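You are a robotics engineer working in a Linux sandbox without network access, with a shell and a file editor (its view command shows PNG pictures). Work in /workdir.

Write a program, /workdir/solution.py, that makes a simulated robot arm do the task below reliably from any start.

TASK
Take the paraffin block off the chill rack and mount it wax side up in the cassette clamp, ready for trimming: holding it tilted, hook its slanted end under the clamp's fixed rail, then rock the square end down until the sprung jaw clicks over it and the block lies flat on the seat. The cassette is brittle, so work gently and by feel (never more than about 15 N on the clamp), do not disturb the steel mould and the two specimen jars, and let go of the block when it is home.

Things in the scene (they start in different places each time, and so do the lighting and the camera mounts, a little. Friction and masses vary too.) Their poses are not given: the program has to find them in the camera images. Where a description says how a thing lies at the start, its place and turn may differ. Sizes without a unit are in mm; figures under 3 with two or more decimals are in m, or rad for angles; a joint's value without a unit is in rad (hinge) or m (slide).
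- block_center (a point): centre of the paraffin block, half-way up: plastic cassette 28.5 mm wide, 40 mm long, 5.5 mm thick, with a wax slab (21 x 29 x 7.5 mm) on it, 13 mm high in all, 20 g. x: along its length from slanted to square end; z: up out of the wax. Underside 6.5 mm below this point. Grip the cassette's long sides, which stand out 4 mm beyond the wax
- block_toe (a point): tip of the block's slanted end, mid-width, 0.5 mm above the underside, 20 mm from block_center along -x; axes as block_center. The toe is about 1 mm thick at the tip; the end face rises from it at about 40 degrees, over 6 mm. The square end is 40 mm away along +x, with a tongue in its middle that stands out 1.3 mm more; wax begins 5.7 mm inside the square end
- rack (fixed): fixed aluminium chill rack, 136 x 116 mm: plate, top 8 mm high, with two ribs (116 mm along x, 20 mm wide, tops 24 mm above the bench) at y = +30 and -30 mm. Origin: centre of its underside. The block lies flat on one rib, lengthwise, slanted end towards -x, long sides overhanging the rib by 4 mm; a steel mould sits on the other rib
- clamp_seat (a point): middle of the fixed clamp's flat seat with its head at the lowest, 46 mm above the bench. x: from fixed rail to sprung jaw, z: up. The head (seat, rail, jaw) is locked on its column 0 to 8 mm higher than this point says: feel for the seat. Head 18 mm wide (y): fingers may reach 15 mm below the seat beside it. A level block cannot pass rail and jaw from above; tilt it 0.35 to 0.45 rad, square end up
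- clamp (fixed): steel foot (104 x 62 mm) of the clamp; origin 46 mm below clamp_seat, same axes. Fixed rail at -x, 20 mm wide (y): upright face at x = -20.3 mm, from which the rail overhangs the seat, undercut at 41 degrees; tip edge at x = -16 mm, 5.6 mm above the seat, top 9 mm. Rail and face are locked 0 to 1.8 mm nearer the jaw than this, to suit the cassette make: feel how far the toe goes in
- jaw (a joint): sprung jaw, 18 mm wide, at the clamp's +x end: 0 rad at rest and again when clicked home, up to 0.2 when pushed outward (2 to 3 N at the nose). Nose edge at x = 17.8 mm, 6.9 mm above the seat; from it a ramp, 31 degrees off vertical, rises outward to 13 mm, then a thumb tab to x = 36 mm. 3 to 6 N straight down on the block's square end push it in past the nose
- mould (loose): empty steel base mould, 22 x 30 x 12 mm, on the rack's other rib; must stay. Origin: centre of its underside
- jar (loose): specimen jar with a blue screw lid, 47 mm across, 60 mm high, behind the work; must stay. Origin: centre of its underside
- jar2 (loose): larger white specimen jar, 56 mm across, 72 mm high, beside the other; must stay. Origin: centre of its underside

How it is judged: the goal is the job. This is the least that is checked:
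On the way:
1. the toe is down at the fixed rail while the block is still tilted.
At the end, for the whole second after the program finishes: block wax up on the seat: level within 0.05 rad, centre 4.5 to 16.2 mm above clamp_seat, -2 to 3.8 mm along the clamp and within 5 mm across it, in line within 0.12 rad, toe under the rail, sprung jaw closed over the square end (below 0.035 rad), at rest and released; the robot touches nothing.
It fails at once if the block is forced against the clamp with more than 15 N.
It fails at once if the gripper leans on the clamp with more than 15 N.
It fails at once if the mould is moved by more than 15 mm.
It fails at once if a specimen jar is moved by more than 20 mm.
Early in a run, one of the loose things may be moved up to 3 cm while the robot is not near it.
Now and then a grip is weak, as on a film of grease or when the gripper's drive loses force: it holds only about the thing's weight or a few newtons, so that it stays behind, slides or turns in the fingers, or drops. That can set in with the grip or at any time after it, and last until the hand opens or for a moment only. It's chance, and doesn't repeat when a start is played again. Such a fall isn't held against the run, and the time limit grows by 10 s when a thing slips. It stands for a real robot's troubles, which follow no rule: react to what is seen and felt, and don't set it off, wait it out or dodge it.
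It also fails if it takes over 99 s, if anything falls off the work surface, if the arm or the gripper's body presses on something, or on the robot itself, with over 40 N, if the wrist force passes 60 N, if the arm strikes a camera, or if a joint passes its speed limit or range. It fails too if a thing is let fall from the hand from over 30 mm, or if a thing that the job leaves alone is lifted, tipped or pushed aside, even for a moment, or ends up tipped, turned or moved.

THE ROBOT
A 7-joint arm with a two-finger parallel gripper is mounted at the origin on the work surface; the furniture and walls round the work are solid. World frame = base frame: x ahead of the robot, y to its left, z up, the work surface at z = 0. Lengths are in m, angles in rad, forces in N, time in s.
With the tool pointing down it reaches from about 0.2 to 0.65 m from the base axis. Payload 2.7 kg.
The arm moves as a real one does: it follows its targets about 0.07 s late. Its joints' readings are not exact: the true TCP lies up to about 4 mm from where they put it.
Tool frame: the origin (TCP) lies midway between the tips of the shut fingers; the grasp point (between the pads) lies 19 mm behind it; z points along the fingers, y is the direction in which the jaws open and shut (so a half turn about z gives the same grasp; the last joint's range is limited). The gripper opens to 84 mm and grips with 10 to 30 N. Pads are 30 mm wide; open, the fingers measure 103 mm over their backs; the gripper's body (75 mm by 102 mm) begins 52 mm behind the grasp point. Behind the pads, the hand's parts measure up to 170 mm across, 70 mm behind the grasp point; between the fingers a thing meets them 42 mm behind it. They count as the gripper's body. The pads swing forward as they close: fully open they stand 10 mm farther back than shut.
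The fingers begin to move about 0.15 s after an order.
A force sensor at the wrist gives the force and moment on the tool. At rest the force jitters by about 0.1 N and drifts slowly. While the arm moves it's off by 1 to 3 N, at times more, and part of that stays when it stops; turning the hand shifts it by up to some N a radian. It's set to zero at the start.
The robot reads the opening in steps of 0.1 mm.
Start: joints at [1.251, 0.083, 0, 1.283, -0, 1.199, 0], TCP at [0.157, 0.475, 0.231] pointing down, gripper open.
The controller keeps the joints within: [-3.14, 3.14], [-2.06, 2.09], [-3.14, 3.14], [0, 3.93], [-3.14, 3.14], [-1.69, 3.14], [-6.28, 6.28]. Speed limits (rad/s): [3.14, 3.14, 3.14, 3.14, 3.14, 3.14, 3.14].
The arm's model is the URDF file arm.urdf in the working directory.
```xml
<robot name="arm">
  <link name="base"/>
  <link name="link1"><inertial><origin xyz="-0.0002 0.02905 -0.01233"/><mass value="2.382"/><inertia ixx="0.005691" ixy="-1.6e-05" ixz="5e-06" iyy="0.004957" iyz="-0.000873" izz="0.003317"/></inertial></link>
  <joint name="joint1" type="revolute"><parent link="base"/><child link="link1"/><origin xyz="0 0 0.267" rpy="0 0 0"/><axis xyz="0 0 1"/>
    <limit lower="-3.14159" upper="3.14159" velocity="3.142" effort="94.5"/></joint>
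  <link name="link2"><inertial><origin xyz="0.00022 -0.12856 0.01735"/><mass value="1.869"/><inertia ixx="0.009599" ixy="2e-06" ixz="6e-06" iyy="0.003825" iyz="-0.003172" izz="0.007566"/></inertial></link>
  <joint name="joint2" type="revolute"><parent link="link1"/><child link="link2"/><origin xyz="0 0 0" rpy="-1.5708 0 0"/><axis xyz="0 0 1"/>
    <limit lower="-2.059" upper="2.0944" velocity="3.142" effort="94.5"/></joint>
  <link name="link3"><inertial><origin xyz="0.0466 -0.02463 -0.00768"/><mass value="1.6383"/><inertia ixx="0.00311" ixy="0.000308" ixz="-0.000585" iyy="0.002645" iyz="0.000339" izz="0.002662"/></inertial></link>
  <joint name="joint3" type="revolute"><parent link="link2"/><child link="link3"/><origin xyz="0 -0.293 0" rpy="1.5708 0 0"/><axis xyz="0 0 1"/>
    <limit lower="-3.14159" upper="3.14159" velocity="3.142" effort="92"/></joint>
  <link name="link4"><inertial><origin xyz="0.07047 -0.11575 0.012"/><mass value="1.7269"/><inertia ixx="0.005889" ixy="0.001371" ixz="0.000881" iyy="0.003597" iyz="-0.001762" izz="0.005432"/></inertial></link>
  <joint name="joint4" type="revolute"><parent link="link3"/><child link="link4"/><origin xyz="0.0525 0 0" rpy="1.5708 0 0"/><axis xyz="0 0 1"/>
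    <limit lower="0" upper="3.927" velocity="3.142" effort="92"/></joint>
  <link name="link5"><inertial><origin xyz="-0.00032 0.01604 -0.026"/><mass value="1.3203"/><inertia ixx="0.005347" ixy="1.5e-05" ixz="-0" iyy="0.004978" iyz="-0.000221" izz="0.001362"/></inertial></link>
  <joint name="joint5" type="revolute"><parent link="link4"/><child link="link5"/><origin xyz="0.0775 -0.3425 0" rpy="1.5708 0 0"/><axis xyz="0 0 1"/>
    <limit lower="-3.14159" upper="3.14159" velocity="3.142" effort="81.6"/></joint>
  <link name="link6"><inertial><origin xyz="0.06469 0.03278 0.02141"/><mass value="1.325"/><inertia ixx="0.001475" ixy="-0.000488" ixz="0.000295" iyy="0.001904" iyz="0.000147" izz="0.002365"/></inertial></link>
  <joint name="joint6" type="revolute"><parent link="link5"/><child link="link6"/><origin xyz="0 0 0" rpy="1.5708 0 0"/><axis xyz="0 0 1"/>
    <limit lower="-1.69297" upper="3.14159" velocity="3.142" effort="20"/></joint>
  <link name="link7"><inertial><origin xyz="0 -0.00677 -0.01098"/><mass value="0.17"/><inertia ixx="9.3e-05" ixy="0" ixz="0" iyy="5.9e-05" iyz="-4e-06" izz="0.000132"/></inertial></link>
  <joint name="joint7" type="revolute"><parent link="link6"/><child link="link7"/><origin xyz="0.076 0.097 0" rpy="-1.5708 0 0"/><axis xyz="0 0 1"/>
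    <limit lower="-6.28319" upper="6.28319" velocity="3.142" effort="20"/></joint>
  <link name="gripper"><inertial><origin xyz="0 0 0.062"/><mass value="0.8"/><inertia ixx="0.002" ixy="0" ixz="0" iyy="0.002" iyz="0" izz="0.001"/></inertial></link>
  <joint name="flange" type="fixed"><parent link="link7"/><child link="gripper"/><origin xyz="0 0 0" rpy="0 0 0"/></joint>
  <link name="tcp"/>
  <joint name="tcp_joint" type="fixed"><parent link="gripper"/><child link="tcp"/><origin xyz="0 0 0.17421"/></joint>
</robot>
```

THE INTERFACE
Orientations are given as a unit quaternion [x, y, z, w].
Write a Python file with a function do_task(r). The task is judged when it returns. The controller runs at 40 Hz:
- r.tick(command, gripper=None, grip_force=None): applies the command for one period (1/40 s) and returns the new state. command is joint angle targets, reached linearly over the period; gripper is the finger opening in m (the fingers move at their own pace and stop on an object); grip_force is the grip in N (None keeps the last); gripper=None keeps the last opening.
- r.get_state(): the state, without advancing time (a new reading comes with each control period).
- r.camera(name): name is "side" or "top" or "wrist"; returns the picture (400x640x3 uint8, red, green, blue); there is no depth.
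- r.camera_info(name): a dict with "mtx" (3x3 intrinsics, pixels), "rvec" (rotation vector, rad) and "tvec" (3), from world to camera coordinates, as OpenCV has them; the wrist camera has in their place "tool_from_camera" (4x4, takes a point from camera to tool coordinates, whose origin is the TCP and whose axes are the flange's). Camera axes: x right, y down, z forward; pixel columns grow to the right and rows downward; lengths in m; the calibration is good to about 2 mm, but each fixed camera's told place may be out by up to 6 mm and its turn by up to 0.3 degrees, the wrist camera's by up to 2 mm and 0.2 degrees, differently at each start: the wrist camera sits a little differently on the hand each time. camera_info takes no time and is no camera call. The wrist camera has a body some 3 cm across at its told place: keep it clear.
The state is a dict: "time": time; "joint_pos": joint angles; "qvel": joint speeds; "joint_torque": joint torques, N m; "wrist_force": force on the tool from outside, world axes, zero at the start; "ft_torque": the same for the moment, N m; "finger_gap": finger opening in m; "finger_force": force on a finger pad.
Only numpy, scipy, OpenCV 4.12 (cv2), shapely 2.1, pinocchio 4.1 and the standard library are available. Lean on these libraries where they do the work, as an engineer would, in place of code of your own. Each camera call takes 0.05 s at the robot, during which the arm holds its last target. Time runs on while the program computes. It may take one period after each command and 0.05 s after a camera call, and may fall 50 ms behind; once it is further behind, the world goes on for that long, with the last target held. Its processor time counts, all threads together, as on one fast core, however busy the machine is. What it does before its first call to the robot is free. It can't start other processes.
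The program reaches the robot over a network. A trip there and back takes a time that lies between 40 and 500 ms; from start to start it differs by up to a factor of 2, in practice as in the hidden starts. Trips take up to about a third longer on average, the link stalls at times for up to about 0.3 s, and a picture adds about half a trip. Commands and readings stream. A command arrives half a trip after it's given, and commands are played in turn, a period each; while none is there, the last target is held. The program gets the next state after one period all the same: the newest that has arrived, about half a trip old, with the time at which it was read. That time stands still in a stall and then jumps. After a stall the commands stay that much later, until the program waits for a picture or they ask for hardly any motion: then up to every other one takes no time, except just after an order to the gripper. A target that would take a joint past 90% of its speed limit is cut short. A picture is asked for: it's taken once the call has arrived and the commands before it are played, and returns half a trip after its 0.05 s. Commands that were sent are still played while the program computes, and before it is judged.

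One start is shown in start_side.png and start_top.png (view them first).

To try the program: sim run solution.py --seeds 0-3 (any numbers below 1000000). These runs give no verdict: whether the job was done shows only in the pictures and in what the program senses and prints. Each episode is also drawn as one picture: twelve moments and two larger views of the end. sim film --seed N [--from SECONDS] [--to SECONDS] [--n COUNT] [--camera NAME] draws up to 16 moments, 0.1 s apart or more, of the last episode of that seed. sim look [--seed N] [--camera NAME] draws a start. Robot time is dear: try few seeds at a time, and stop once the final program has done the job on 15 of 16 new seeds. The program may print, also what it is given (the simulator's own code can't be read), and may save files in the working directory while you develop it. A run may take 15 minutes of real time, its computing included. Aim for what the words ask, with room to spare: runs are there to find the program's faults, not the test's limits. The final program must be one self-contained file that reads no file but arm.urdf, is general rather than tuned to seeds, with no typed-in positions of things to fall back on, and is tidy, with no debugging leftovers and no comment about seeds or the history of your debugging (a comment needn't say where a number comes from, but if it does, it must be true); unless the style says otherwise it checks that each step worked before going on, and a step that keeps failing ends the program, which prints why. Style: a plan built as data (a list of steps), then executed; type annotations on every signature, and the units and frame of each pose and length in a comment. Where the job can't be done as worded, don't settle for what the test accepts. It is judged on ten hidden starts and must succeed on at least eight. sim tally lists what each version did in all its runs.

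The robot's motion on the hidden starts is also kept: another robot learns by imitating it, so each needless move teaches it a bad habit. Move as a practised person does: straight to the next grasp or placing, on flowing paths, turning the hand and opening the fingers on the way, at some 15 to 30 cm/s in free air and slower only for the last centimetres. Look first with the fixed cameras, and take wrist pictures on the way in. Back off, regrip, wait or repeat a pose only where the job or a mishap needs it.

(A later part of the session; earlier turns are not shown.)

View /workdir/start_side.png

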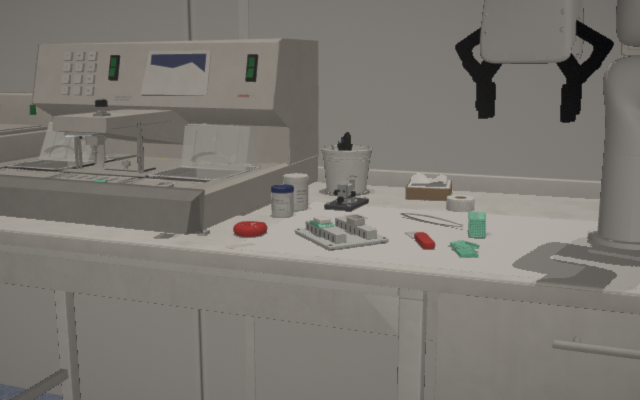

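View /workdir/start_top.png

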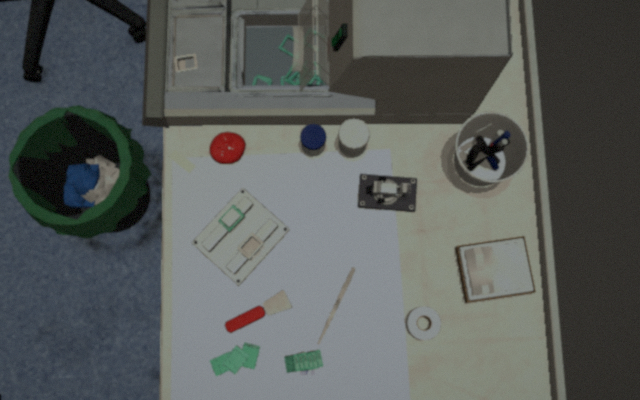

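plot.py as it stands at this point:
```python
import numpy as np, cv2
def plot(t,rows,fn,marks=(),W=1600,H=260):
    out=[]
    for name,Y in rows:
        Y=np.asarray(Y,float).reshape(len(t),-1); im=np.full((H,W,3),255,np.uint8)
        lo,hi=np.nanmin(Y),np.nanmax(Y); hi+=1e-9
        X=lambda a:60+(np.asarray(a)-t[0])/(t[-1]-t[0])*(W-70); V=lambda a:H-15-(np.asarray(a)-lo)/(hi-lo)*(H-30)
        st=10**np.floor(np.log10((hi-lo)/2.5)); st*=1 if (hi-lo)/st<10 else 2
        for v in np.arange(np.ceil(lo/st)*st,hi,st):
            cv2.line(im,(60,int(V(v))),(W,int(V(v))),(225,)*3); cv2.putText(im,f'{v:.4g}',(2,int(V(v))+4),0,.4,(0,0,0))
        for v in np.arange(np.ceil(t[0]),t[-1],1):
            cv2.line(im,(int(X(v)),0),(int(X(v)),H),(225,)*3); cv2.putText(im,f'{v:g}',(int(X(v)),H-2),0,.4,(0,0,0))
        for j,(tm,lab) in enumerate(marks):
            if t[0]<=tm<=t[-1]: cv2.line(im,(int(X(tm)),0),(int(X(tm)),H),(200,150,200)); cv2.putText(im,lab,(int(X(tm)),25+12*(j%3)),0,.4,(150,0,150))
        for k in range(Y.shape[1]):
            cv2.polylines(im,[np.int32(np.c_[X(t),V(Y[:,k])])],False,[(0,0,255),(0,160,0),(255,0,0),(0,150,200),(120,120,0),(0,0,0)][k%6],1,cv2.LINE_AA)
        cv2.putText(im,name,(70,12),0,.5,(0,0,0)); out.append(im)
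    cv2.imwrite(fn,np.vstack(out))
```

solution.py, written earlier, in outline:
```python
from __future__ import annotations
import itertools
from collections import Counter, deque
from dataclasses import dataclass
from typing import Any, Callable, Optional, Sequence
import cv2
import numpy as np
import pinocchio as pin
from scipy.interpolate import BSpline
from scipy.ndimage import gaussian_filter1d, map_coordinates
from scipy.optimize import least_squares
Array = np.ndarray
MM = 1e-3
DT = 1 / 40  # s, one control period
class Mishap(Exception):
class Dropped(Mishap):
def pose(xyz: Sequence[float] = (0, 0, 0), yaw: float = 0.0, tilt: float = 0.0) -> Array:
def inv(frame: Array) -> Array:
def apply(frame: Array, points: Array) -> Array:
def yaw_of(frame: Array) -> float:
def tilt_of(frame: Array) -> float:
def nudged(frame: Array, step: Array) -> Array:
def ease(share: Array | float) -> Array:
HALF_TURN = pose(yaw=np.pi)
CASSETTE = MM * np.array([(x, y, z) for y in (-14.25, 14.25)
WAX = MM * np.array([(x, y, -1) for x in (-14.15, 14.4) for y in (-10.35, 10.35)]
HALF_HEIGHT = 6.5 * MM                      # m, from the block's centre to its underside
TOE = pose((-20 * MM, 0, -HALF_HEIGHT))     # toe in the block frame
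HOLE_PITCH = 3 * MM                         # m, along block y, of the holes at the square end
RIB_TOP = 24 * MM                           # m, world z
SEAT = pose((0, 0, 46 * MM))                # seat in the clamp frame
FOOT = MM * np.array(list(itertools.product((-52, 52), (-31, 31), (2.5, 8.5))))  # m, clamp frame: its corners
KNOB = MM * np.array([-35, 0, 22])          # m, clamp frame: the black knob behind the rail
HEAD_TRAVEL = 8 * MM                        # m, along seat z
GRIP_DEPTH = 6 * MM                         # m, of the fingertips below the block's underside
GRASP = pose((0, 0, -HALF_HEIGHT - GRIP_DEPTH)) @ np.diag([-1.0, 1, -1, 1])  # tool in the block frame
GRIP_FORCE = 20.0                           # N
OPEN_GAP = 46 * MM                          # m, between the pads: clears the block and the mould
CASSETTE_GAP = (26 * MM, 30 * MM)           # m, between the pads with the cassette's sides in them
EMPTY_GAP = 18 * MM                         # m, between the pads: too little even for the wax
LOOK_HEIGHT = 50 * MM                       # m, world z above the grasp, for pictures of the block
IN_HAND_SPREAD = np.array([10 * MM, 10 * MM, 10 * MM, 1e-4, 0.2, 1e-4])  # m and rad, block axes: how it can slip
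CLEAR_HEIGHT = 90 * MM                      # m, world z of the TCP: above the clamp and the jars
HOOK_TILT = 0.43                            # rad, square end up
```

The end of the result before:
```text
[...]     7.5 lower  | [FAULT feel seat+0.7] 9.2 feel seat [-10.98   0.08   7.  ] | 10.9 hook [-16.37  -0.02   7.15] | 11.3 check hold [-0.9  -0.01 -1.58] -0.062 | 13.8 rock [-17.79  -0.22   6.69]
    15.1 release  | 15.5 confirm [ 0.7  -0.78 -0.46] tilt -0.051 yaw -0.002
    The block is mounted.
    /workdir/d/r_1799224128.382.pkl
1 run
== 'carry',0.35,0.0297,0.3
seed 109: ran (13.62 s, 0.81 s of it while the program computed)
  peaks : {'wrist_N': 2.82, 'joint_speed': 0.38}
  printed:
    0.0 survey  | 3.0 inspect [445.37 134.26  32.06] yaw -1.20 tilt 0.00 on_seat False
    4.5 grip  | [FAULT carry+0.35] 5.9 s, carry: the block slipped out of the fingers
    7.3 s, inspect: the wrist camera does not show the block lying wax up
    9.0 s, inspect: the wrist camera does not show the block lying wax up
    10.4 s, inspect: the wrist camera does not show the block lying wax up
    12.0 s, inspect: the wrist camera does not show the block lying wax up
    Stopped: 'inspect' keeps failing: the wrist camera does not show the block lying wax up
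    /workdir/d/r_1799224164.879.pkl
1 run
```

```bash
cd /workdir; python3 tr.py -1 grip; sim film --seed 109 --from 4.5 --to 6.3 --n 12 --camera wrist
```

View /workdir/m0.png

```text
picture: /workdir/pics/part_0_109.png
```

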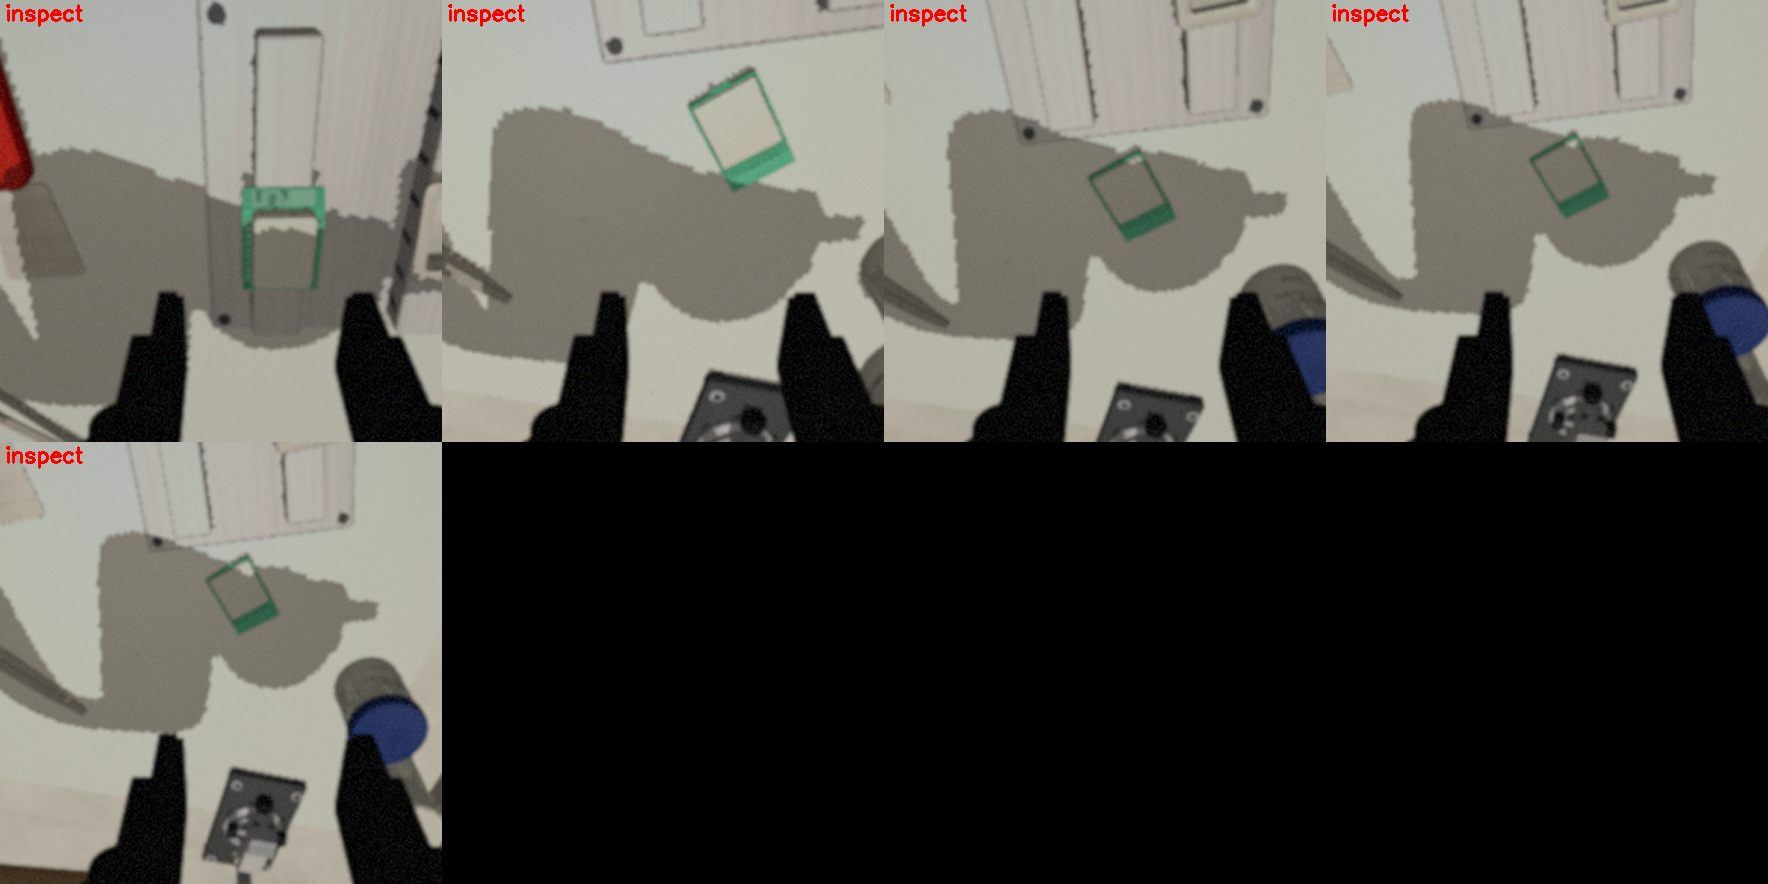

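```bash
cd /workdir; sed -n 312,650p solution.py; python3 - <<'E'
from solution import *
from plot import plot
import pickle,glob
M=pin.buildModelFromUrdf('arm.urdf'); Dd=M.createData(); F=M.getFrameId('tcp')
def fk(q): pin.framesForwardKinematics(M,Dd,np.asarray(q)); return Dd.oMf[F].homogeneous.copy()
D=pickle.load(open('d/r_1799223821.040.pkl','rb')); L=D['log']; t=np.array([s['time'] for q,s in L]); P=np.array([fk(s['joint_pos'])[:3,3] for q,s in L])
V=[np.linalg.norm(pin.computeFrameJacobian(M,Dd,s['joint_pos'],F,pin.LOCAL_WORLD_ALIGNED)[:3]@s['qvel']) for q,s in L]
plot(t,[('speed',V),('xyz',P),('qvel',[s['qvel'] for q,s in L])],'m.png',[(t[i],s) for i,s in D['marks']])
E
```

View /workdir/m.png

```text

    def cost(step: Array, scale: float) -> Array:
        error = misfit(step)
        return np.r_[np.sign(error) * scale * np.sqrt(np.log1p((error / scale) ** 2)), step]

    start = pose(middle(patch.border) - middle(outline(view, guess, cassette))) @ guess
    step = np.zeros(6)
    for scale in (3.0, 0.6):  # pixels
        step = least_squares(cost, step, args=(scale,), method="lm", xtol=1e-3, ftol=1e-3, max_nfev=100).x
    block = nudged(start, step * spread)
    model = np.zeros_like(patch.mask)
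    for solid, value in ((cassette, 1), (WAX, 0)):
        cv2.fillConvexPoly(model, np.int32(16 * outline(view, block, solid)), value, shift=4)
    if (cv2.dilate(model, np.ones((3, 3), np.uint8)) & patch.mask).sum() < 0.75 * patch.mask.sum():
        return Fit(block, 0.0)  # green where the wax should be: an empty cassette, or the block's underside
    overlap = (model & patch.mask).sum() / (model & patch.visible | patch.mask).sum()
    return Fit(block, float(np.sqrt(overlap * np.mean(np.abs(misfit(step)) < 1.0))))


def best_fit(view: View, patches: Sequence[Patch], guesses: Sequence[Array], spread: Array,
             width: float = np.inf) -> Optional[Fit]:
    """The best fit from several guesses (block poses, world), or None if none looks like the block."""
    fits = []
    for patch, guess in itertools.product(patches, guesses):
        fits.append(fit_block(view, patch, guess, spread, width))
        if fits[-1].quality > 0.82:
            break
    return max((fit for fit in fits if fit.quality > 0.65), key=lambda fit: fit.quality, default=None)


def shows_holes(view: View, block: Array) -> bool:
    """Whether the -x end of block (world) has the rows of holes that mark the square end."""
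    green = greenness(view.image)
    across = np.arange(-9, 9.1, 0.25) * MM  # m, block y
    window = np.hanning(len(across)) / np.hanning(len(across)).sum()
    for along in np.arange(-20, -15.9, 0.5) * MM:  # m, block x
        pixels = view.project(apply(block, np.array([(along, y, -MM) for y in across])))
        row = map_coordinates(green, pixels.T[::-1], order=1)
        mean = row @ window
        ripple = 2 * abs((row - mean) * np.exp(2j * np.pi * across / HOLE_PITCH) @ window)
        if mean > 0.08 and ripple > 0.06 * mean:
            return True
    return False


def toe_hidden(view: View, block: Array) -> bool:
    """Whether something covers the middle of the slanted face of block (world)."""
    face = MM * np.array([(-17.8, y, -3.7) for y in range(-7, 8)])  # m, block frame
    pixels = view.project(apply(block, face))
    return bool(np.median(map_coordinates(greenness(view.image), pixels.T[::-1], order=1)) < 0.07)


def fit_clamp(view: View, guess: Array) -> Optional[Array]:
    """Clamp pose (world) from the outline of its dark foot, searched for round guess (world)."""
    pitch, half = MM, (84, 64)  # m per pixel; pixels along clamp x and y
    plan = view.flat(guess @ pose((0, 0, FOOT[:, 2].max())), half, pitch).mean(2)
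    shade = 0.62 * float(np.percentile(plan, 95))  # all that is paler counts alike, so shadows leave no edges
    plan = np.log(np.minimum(plan, shade) + 10)
    rows, columns = np.mgrid[-42:43, -62:63]
    cells = pitch * np.dstack([columns, rows, 0 * rows])  # m, guess's axes
    matches = []
    for turn in np.linspace(-0.12, 0.12, 9):
        out = (np.abs(apply(pose(yaw=-turn), cells)[..., :2]) - FOOT[:, :2].max(0)).max(2) / (2 * MM)
        template = np.float32(out * np.exp(-out * out / 2))  # dark inside the outline, pale outside
        _, score, _, at = cv2.minMaxLoc(cv2.matchTemplate(plan, template, cv2.TM_CCOEFF))
        matches.append((score, *(np.add(at, (62, 42)) - half) * pitch, turn))
    _, x, y, turn = max(matches)
    clamp = guess @ pose((x, y, 0), turn)

    light = cv2.GaussianBlur(cv2.LUT(view.image, LINEAR_LIGHT).mean(2), (0, 0), 0.7)
    capped = np.log(np.minimum(cv2.GaussianBlur(view.image.mean(2), (0, 0), 0.7), shade) + 10)
    for field, reach in ((capped, 7.0), (capped, 4.0), (light, 2.5), (light, 2.0)):  # pixels
        across = np.arange(-reach, reach + 0.1, 0.25)
        corners, edges = outline(view, clamp, FOOT), []
        for start, side in zip(corners, np.roll(corners, -1, 0) - corners):
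            length = np.linalg.norm(side)
            line = start + np.arange(6, length - 6, 2)[:, None] * side / length
            edges.append(line[:, None] + across[:, None] * side[::-1] * (1, -1) / length)
        points = steepest(-field, np.vstack(edges))

        def misfit(change: Array) -> Array:
            return beyond(outline(view, clamp @ pose(change[:3] * MM, change[3]), FOOT), points)

        fit = least_squares(misfit, np.zeros(4), loss="cauchy", f_scale=reach / 5, x_scale=(1, 1, 1, 0.02))
        clamp = clamp @ pose(fit.x[:3] * MM, fit.x[3])
    return clamp if np.mean(np.abs(fit.fun) < 0.8) > 0.75 and abs(clamp[2, 3]) < 12 * MM else None


# ------------------------------------------------------------------------------------------ motion

class Arm:
    """Streams tool poses to the robot and keeps its newest readings."""

    def __init__(self, robot: Any) -> None:
        self.model = pin.buildModelFromUrdf("arm.urdf")
        self.data = self.model.createData()
        self.tcp = self.model.getFrameId("tcp")
        self.robot = robot
        self.state = robot.get_state()
        self.joints = np.array(self.state["joint_pos"])  # rad, the last command
        self.previous = self.joints                      # rad, the command before it
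        self.forces = deque([np.zeros(3)], maxlen=6)     # N, world axes, the newest last

    def forward(self, joints: Array) -> Array:
        """Tool pose (world) at the given joint angles."""
        pin.framesForwardKinematics(self.model, self.data, np.asarray(joints))
        return self.data.oMf[self.tcp].homogeneous.copy()

    def solve(self, tool: Array, joints: Array) -> Array:
        """Joint angles near joints for a tool pose (world); joint 3 is left alone, keeping the elbow up."""
        for _ in range(30):
            now = self.forward(joints)
            error = np.r_[tool[:3, 3] - now[:3, 3], pin.log3(tool[:3, :3] @ now[:3, :3].T)]
            if np.abs(error).max() < 2e-6:
                break
            jacobian = pin.computeFrameJacobian(self.model, self.data, joints, self.tcp, pin.LOCAL_WORLD_ALIGNED)
            jacobian[:, 2] = 0
            joints = joints + jacobian.T @ np.linalg.solve(jacobian @ jacobian.T + 1e-5 * np.eye(6), error)
        margin = np.minimum(joints - self.model.lowerPositionLimit, self.model.upperPositionLimit - joints)
        if np.abs(error).max() > 1e-3 or margin.min() < 0.03:
            raise Mishap("the place is out of the arm's reach")
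        return joints

    @property
    def target(self) -> Array:
        """Commanded tool pose (world)."""
        return self.forward(self.joints)

    @property
    def tool(self) -> Array:
        """Tool pose (world) in the newest reading."""
        return self.forward(self.state["joint_pos"])

    @property
    def gap(self) -> float:
        """Opening between the pads (m)."""
        return self.state["finger_gap"]

    @property
    def squeeze(self) -> float:
        """Force on a pad (N)."""
        return self.state["finger_force"]

    @property
    def firm(self) -> bool:
        """Whether the pads are on the cassette's sides and pressing as ordered."""
        return CASSETTE_GAP[0] < self.gap < CASSETTE_GAP[1] and self.squeeze > 0.6 * GRIP_FORCE

    def force(self, readings: int = 3) -> Array:
        """Force on the tool (N, world axes), averaged over the newest readings."""
        return np.mean(list(self.forces)[-readings:], axis=0)

    def tick(self, joints: Array, gap: Optional[float] = None) -> None:
        self.state = self.robot.tick(joints, gap, GRIP_FORCE)
        self.previous, self.joints = self.joints, joints
        self.forces.append(np.array(self.state["wrist_force"]))

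    def send(self, tool: Array) -> None:
        """Command a tool pose (world) for one period."""
        self.tick(self.solve(tool, self.joints))

    def wait_for(self, done: Callable[[], bool], timeout: float, gap: Optional[float] = None) -> bool:
        """Hold still, the fingers ordered to gap (m), until done; False if the time runs out."""
        for _ in range(int(timeout / DT)):
            self.tick(self.joints, gap)
            gap = None
            if done():
                return True
        return False

    def settle(self) -> None:
        """Wait until the readings show the arm at rest on its target."""
        self.wait_for(lambda: np.linalg.norm((self.tool - self.target)[:3, 3]) < 0.15 * MM
                      and np.abs(self.state["qvel"]).max() < 0.004, 1.2)

    def brake(self) -> None:
        speed = self.joints - self.previous
        for share in np.linspace(0.85, 0, 7):
            self.tick(self.joints + share * speed)

    def glide(self, goal: Array, speed: float, via: Sequence[Array] = (), point: Array = np.eye(4),
              turn: tuple[float, float] = (0.0, 1.0), gap: Optional[float] = None,
              watch: Callable[[], None] = lambda: None) -> None:
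        """Move the frame point (tool) to goal (world) on a smooth curve shaped by via (m, world).

        The hand turns over the share of the path given by turn, and the fingers go to gap (m) on
        the way. watch runs every period and may raise Mishap, which brakes the arm.
        """
        start = self.target @ point
        control = np.array([start[:3, 3], *via, goal[:3, 3]])
        degree = min(3, len(control) - 1)
        knots = np.r_[[0] * degree, np.linspace(0, 1, len(control) - degree + 1), [1] * degree]
        curve = BSpline(knots, control, degree)(np.linspace(0, 1, 200))
        arc = np.r_[0, np.cumsum(np.linalg.norm(np.diff(curve, axis=0), axis=1) + 1e-9)]  # m
        spin = (yaw_of(goal) - yaw_of(start) + np.pi) % (2 * np.pi) - np.pi  # rad, about world z
        if abs(self.joints[6] - spin) > 5.3:  # the last joint would near its stop: go round the other way
            spin -= 2 * np.pi * np.sign(spin)
        lean = pin.log3((pose(yaw=spin) @ start)[:3, :3].T @ goal[:3, :3])  # rad, in the moving frame
        angle = np.hypot(spin, np.linalg.norm(lean))
        if arc[-1] < 0.5 * MM and angle < 0.005:
            return

        ramp = 0.45  # s, to speed up and to slow down
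        cruise = max(arc[-1] / speed, angle / (TURN_SPEED * (turn[1] - turn[0])), ramp)  # s
        times = np.arange(DT, cruise + ramp, DT)
        pace = ease(times / ramp) * ease((cruise + ramp - times) / ramp)
        zero, back = self.force(), inv(point)
        try:
            for share in np.cumsum(pace) / pace.sum():
                turned = ease((share - turn[0]) / (turn[1] - turn[0]))
                frame = pose([np.interp(share * arc[-1], arc, axis) for axis in curve.T], spin * turned)
                frame[:3, :3] = frame[:3, :3] @ start[:3, :3] @ pin.exp3(lean * turned)
                joints, before = self.solve(frame @ back, self.joints), self.joints
                parts = int(np.abs(joints - before).max() / (2.4 * DT)) + 1  # keeps joints under 2.4 rad/s
                for part in range(1, parts + 1):
                    self.tick(before + (joints - before) * part / parts, gap)
                    gap = None
                watch()
                if np.linalg.norm(self.force() - zero) > BUMP_LIMIT:
                    raise Mishap("the hand bumped into something")
        except Mishap:
            self.brake()
            raise

    def top_view(self) -> View:
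        info = self.robot.camera_info("top")
        extrinsic = np.c_[cv2.Rodrigues(np.array(info["rvec"], float))[0], info["tvec"]]
        return View(self.robot.camera("top"), np.array(info["mtx"]) @ extrinsic)

    def wrist_view(self) -> View:
        for _ in range(3):  # the arm follows its target a little late
            self.tick(self.joints)
        image, info = self.robot.camera("wrist"), self.robot.camera_info("wrist")
        self.state = self.robot.get_state()
        return View(image, np.array(info["mtx"]) @ inv(self.target @ np.array(info["tool_from_camera"]))[:3])


class Touch:
    """Leads a frame on the hand through the xz plane of a reference frame, feeling as it goes.

    The readings come late, so the force is bounded by how far the command may lead the measured
    position: the arm yields like a spring, of about 6 N/mm up and down and 2 to 5 N/mm sideways.
    """

    def __init__(self, arm: Arm, reference: Array, point: Array, watch: Callable[[], None] = lambda: None) -> None:
        self.arm = arm
        self.watch = watch          # runs every period and may raise Mishap
        self.reference = reference  # world
        self.point = point          # tool
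        arm.settle()
        self.zero = arm.force(4)    # N, world axes
        self.start = inv(reference) @ arm.target @ point                # reference frame
        self.x, self.z = self.start[0, 3], self.start[2, 3]             # m, commanded, reference frame
        self.tilt = tilt_of(self.start)                                 # rad, commanded
        self.at = self.start[:3, 3]                                     # m, measured, reference frame
        self.force = np.zeros(3)                                        # N, reference axes

    def step(self) -> None:
        """Command x, z and tilt for one period, and take the newest readings."""
        frame = pose((self.x, self.start[1, 3], self.z), tilt=self.tilt - tilt_of(self.start))
        frame[:3, :3] = frame[:3, :3] @ self.start[:3, :3]
        self.arm.send(self.reference @ frame @ inv(self.point))
        self.at = (inv(self.reference) @ self.arm.tool @ self.point)[:3, 3]
        self.force = self.reference[:3, :3].T @ (self.arm.force() - self.zero)
        self.watch()
        if np.linalg.norm(self.force) > CONTACT_LIMIT:
            raise Mishap(f"the contact force rose to {np.linalg.norm(self.force):.0f} N")

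    def descend(self, floor: float) -> bool:
        """Go down until something is felt; False if floor (m, reference z) is reached first."""
        for _ in range(int(12 / DT)):
            self.z = min(self.z, max(self.z - 3.5 * MM * DT, self.at[2] - 1.1 * MM, floor))
            self.step()
            if self.force[2] > 1.5 and self.at[2] < self.start[2, 3] + MM:
                return True
            if self.at[2] < floor + 0.1 * MM:
                break
        return False

    def press(self, least: float, most: float) -> None:
        """Steer the command to lie between least and most (m) below the measured height."""
        wanted = np.clip(self.z, self.at[2] - most, self.at[2] - least)
        self.z += np.clip(wanted - self.z, -2 * MM * DT, 5 * MM * DT)


# ------------------------------------------------------------------------------------------- steps

class Job:
    """What is known of the scene, and the steps that act on it. A step that fails raises Mishap."""

    def __init__(self, arm: Arm) -> None:
        self.arm = arm
        self.block = np.eye(4)                   # world, where it was last seen or felt
        self.clamp = np.eye(4)                   # world
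        self.held = inv(GRASP)                   # block in the tool frame, as the wrist camera has it
        self.lowest_look = 0.0                   # m, world z of the TCP for pictures of the block
        self.seat_z: Optional[float] = None      # m, seat frame: the seat's height as felt
        self.flat_at = 0.0                       # rad: the commanded tilt at which the block will lie flat
        self.sighted_grip = (0.0, 0.0)           # N and m: squeeze and gap when the block was sighted
        self.clamp_sighted = False               # the wrist camera has located the clamp
        self.racked = True                       # the block still lies on its rib, untouched
        self.level = True                        # the block lay level when it was gripped
        self.hooked = False                      # the block was seen with its toe under the rail
        self.on_seat = False                     # the block was found with its toe already on the seat
        self.touch: Optional[Touch] = None       # the contact in progress on the clamp

    @property
    def seat(self) -> Array:
        """Seat frame (world)."""
        return self.clamp @ SEAT

    @property
    def look_pose(self) -> Array:
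        """Tool pose (world) above the block, from which the wrist camera sees it well."""
        tool = pose(self.block[:3, 3] + (0, 0, LOOK_HEIGHT), yaw_of(self.block)) @ GRASP
        tool[2, 3] = max(tool[2, 3], self.lowest_look)
        return tool

    @property
    def rail(self) -> Optional[Array]:
        """Corners (m, world) of a box round the rail's lip, which hides a hooked toe."""
        if not self.clamp_sighted:
            return None
        low, high = (0.0, HEAD_TRAVEL) if self.seat_z is None else (self.seat_z, self.seat_z)
        return apply(self.seat, np.array(list(itertools.product(
            (-30 * MM, -13.5 * MM), (-11.3 * MM, 11.3 * MM), (low + 5 * MM, high + 9 * MM)))))

    def over_seat(self, block: Array) -> bool:
        """Whether the centre of block (world) is on or above the clamp's head."""
        x, y, z = (inv(self.seat) @ block)[:3, 3]  # m, seat frame
        return bool(abs(x) < 30 * MM and abs(y) < 10 * MM and z > 0)

    def check_grip(self) -> None:
        """Follow the block while it is in the fingers, and raise Dropped once it is not."""
        if self.arm.gap < EMPTY_GAP:
            raise Dropped("the block slipped out of the fingers")
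        self.block = self.arm.tool @ self.held

    def check_firm(self) -> None:
```

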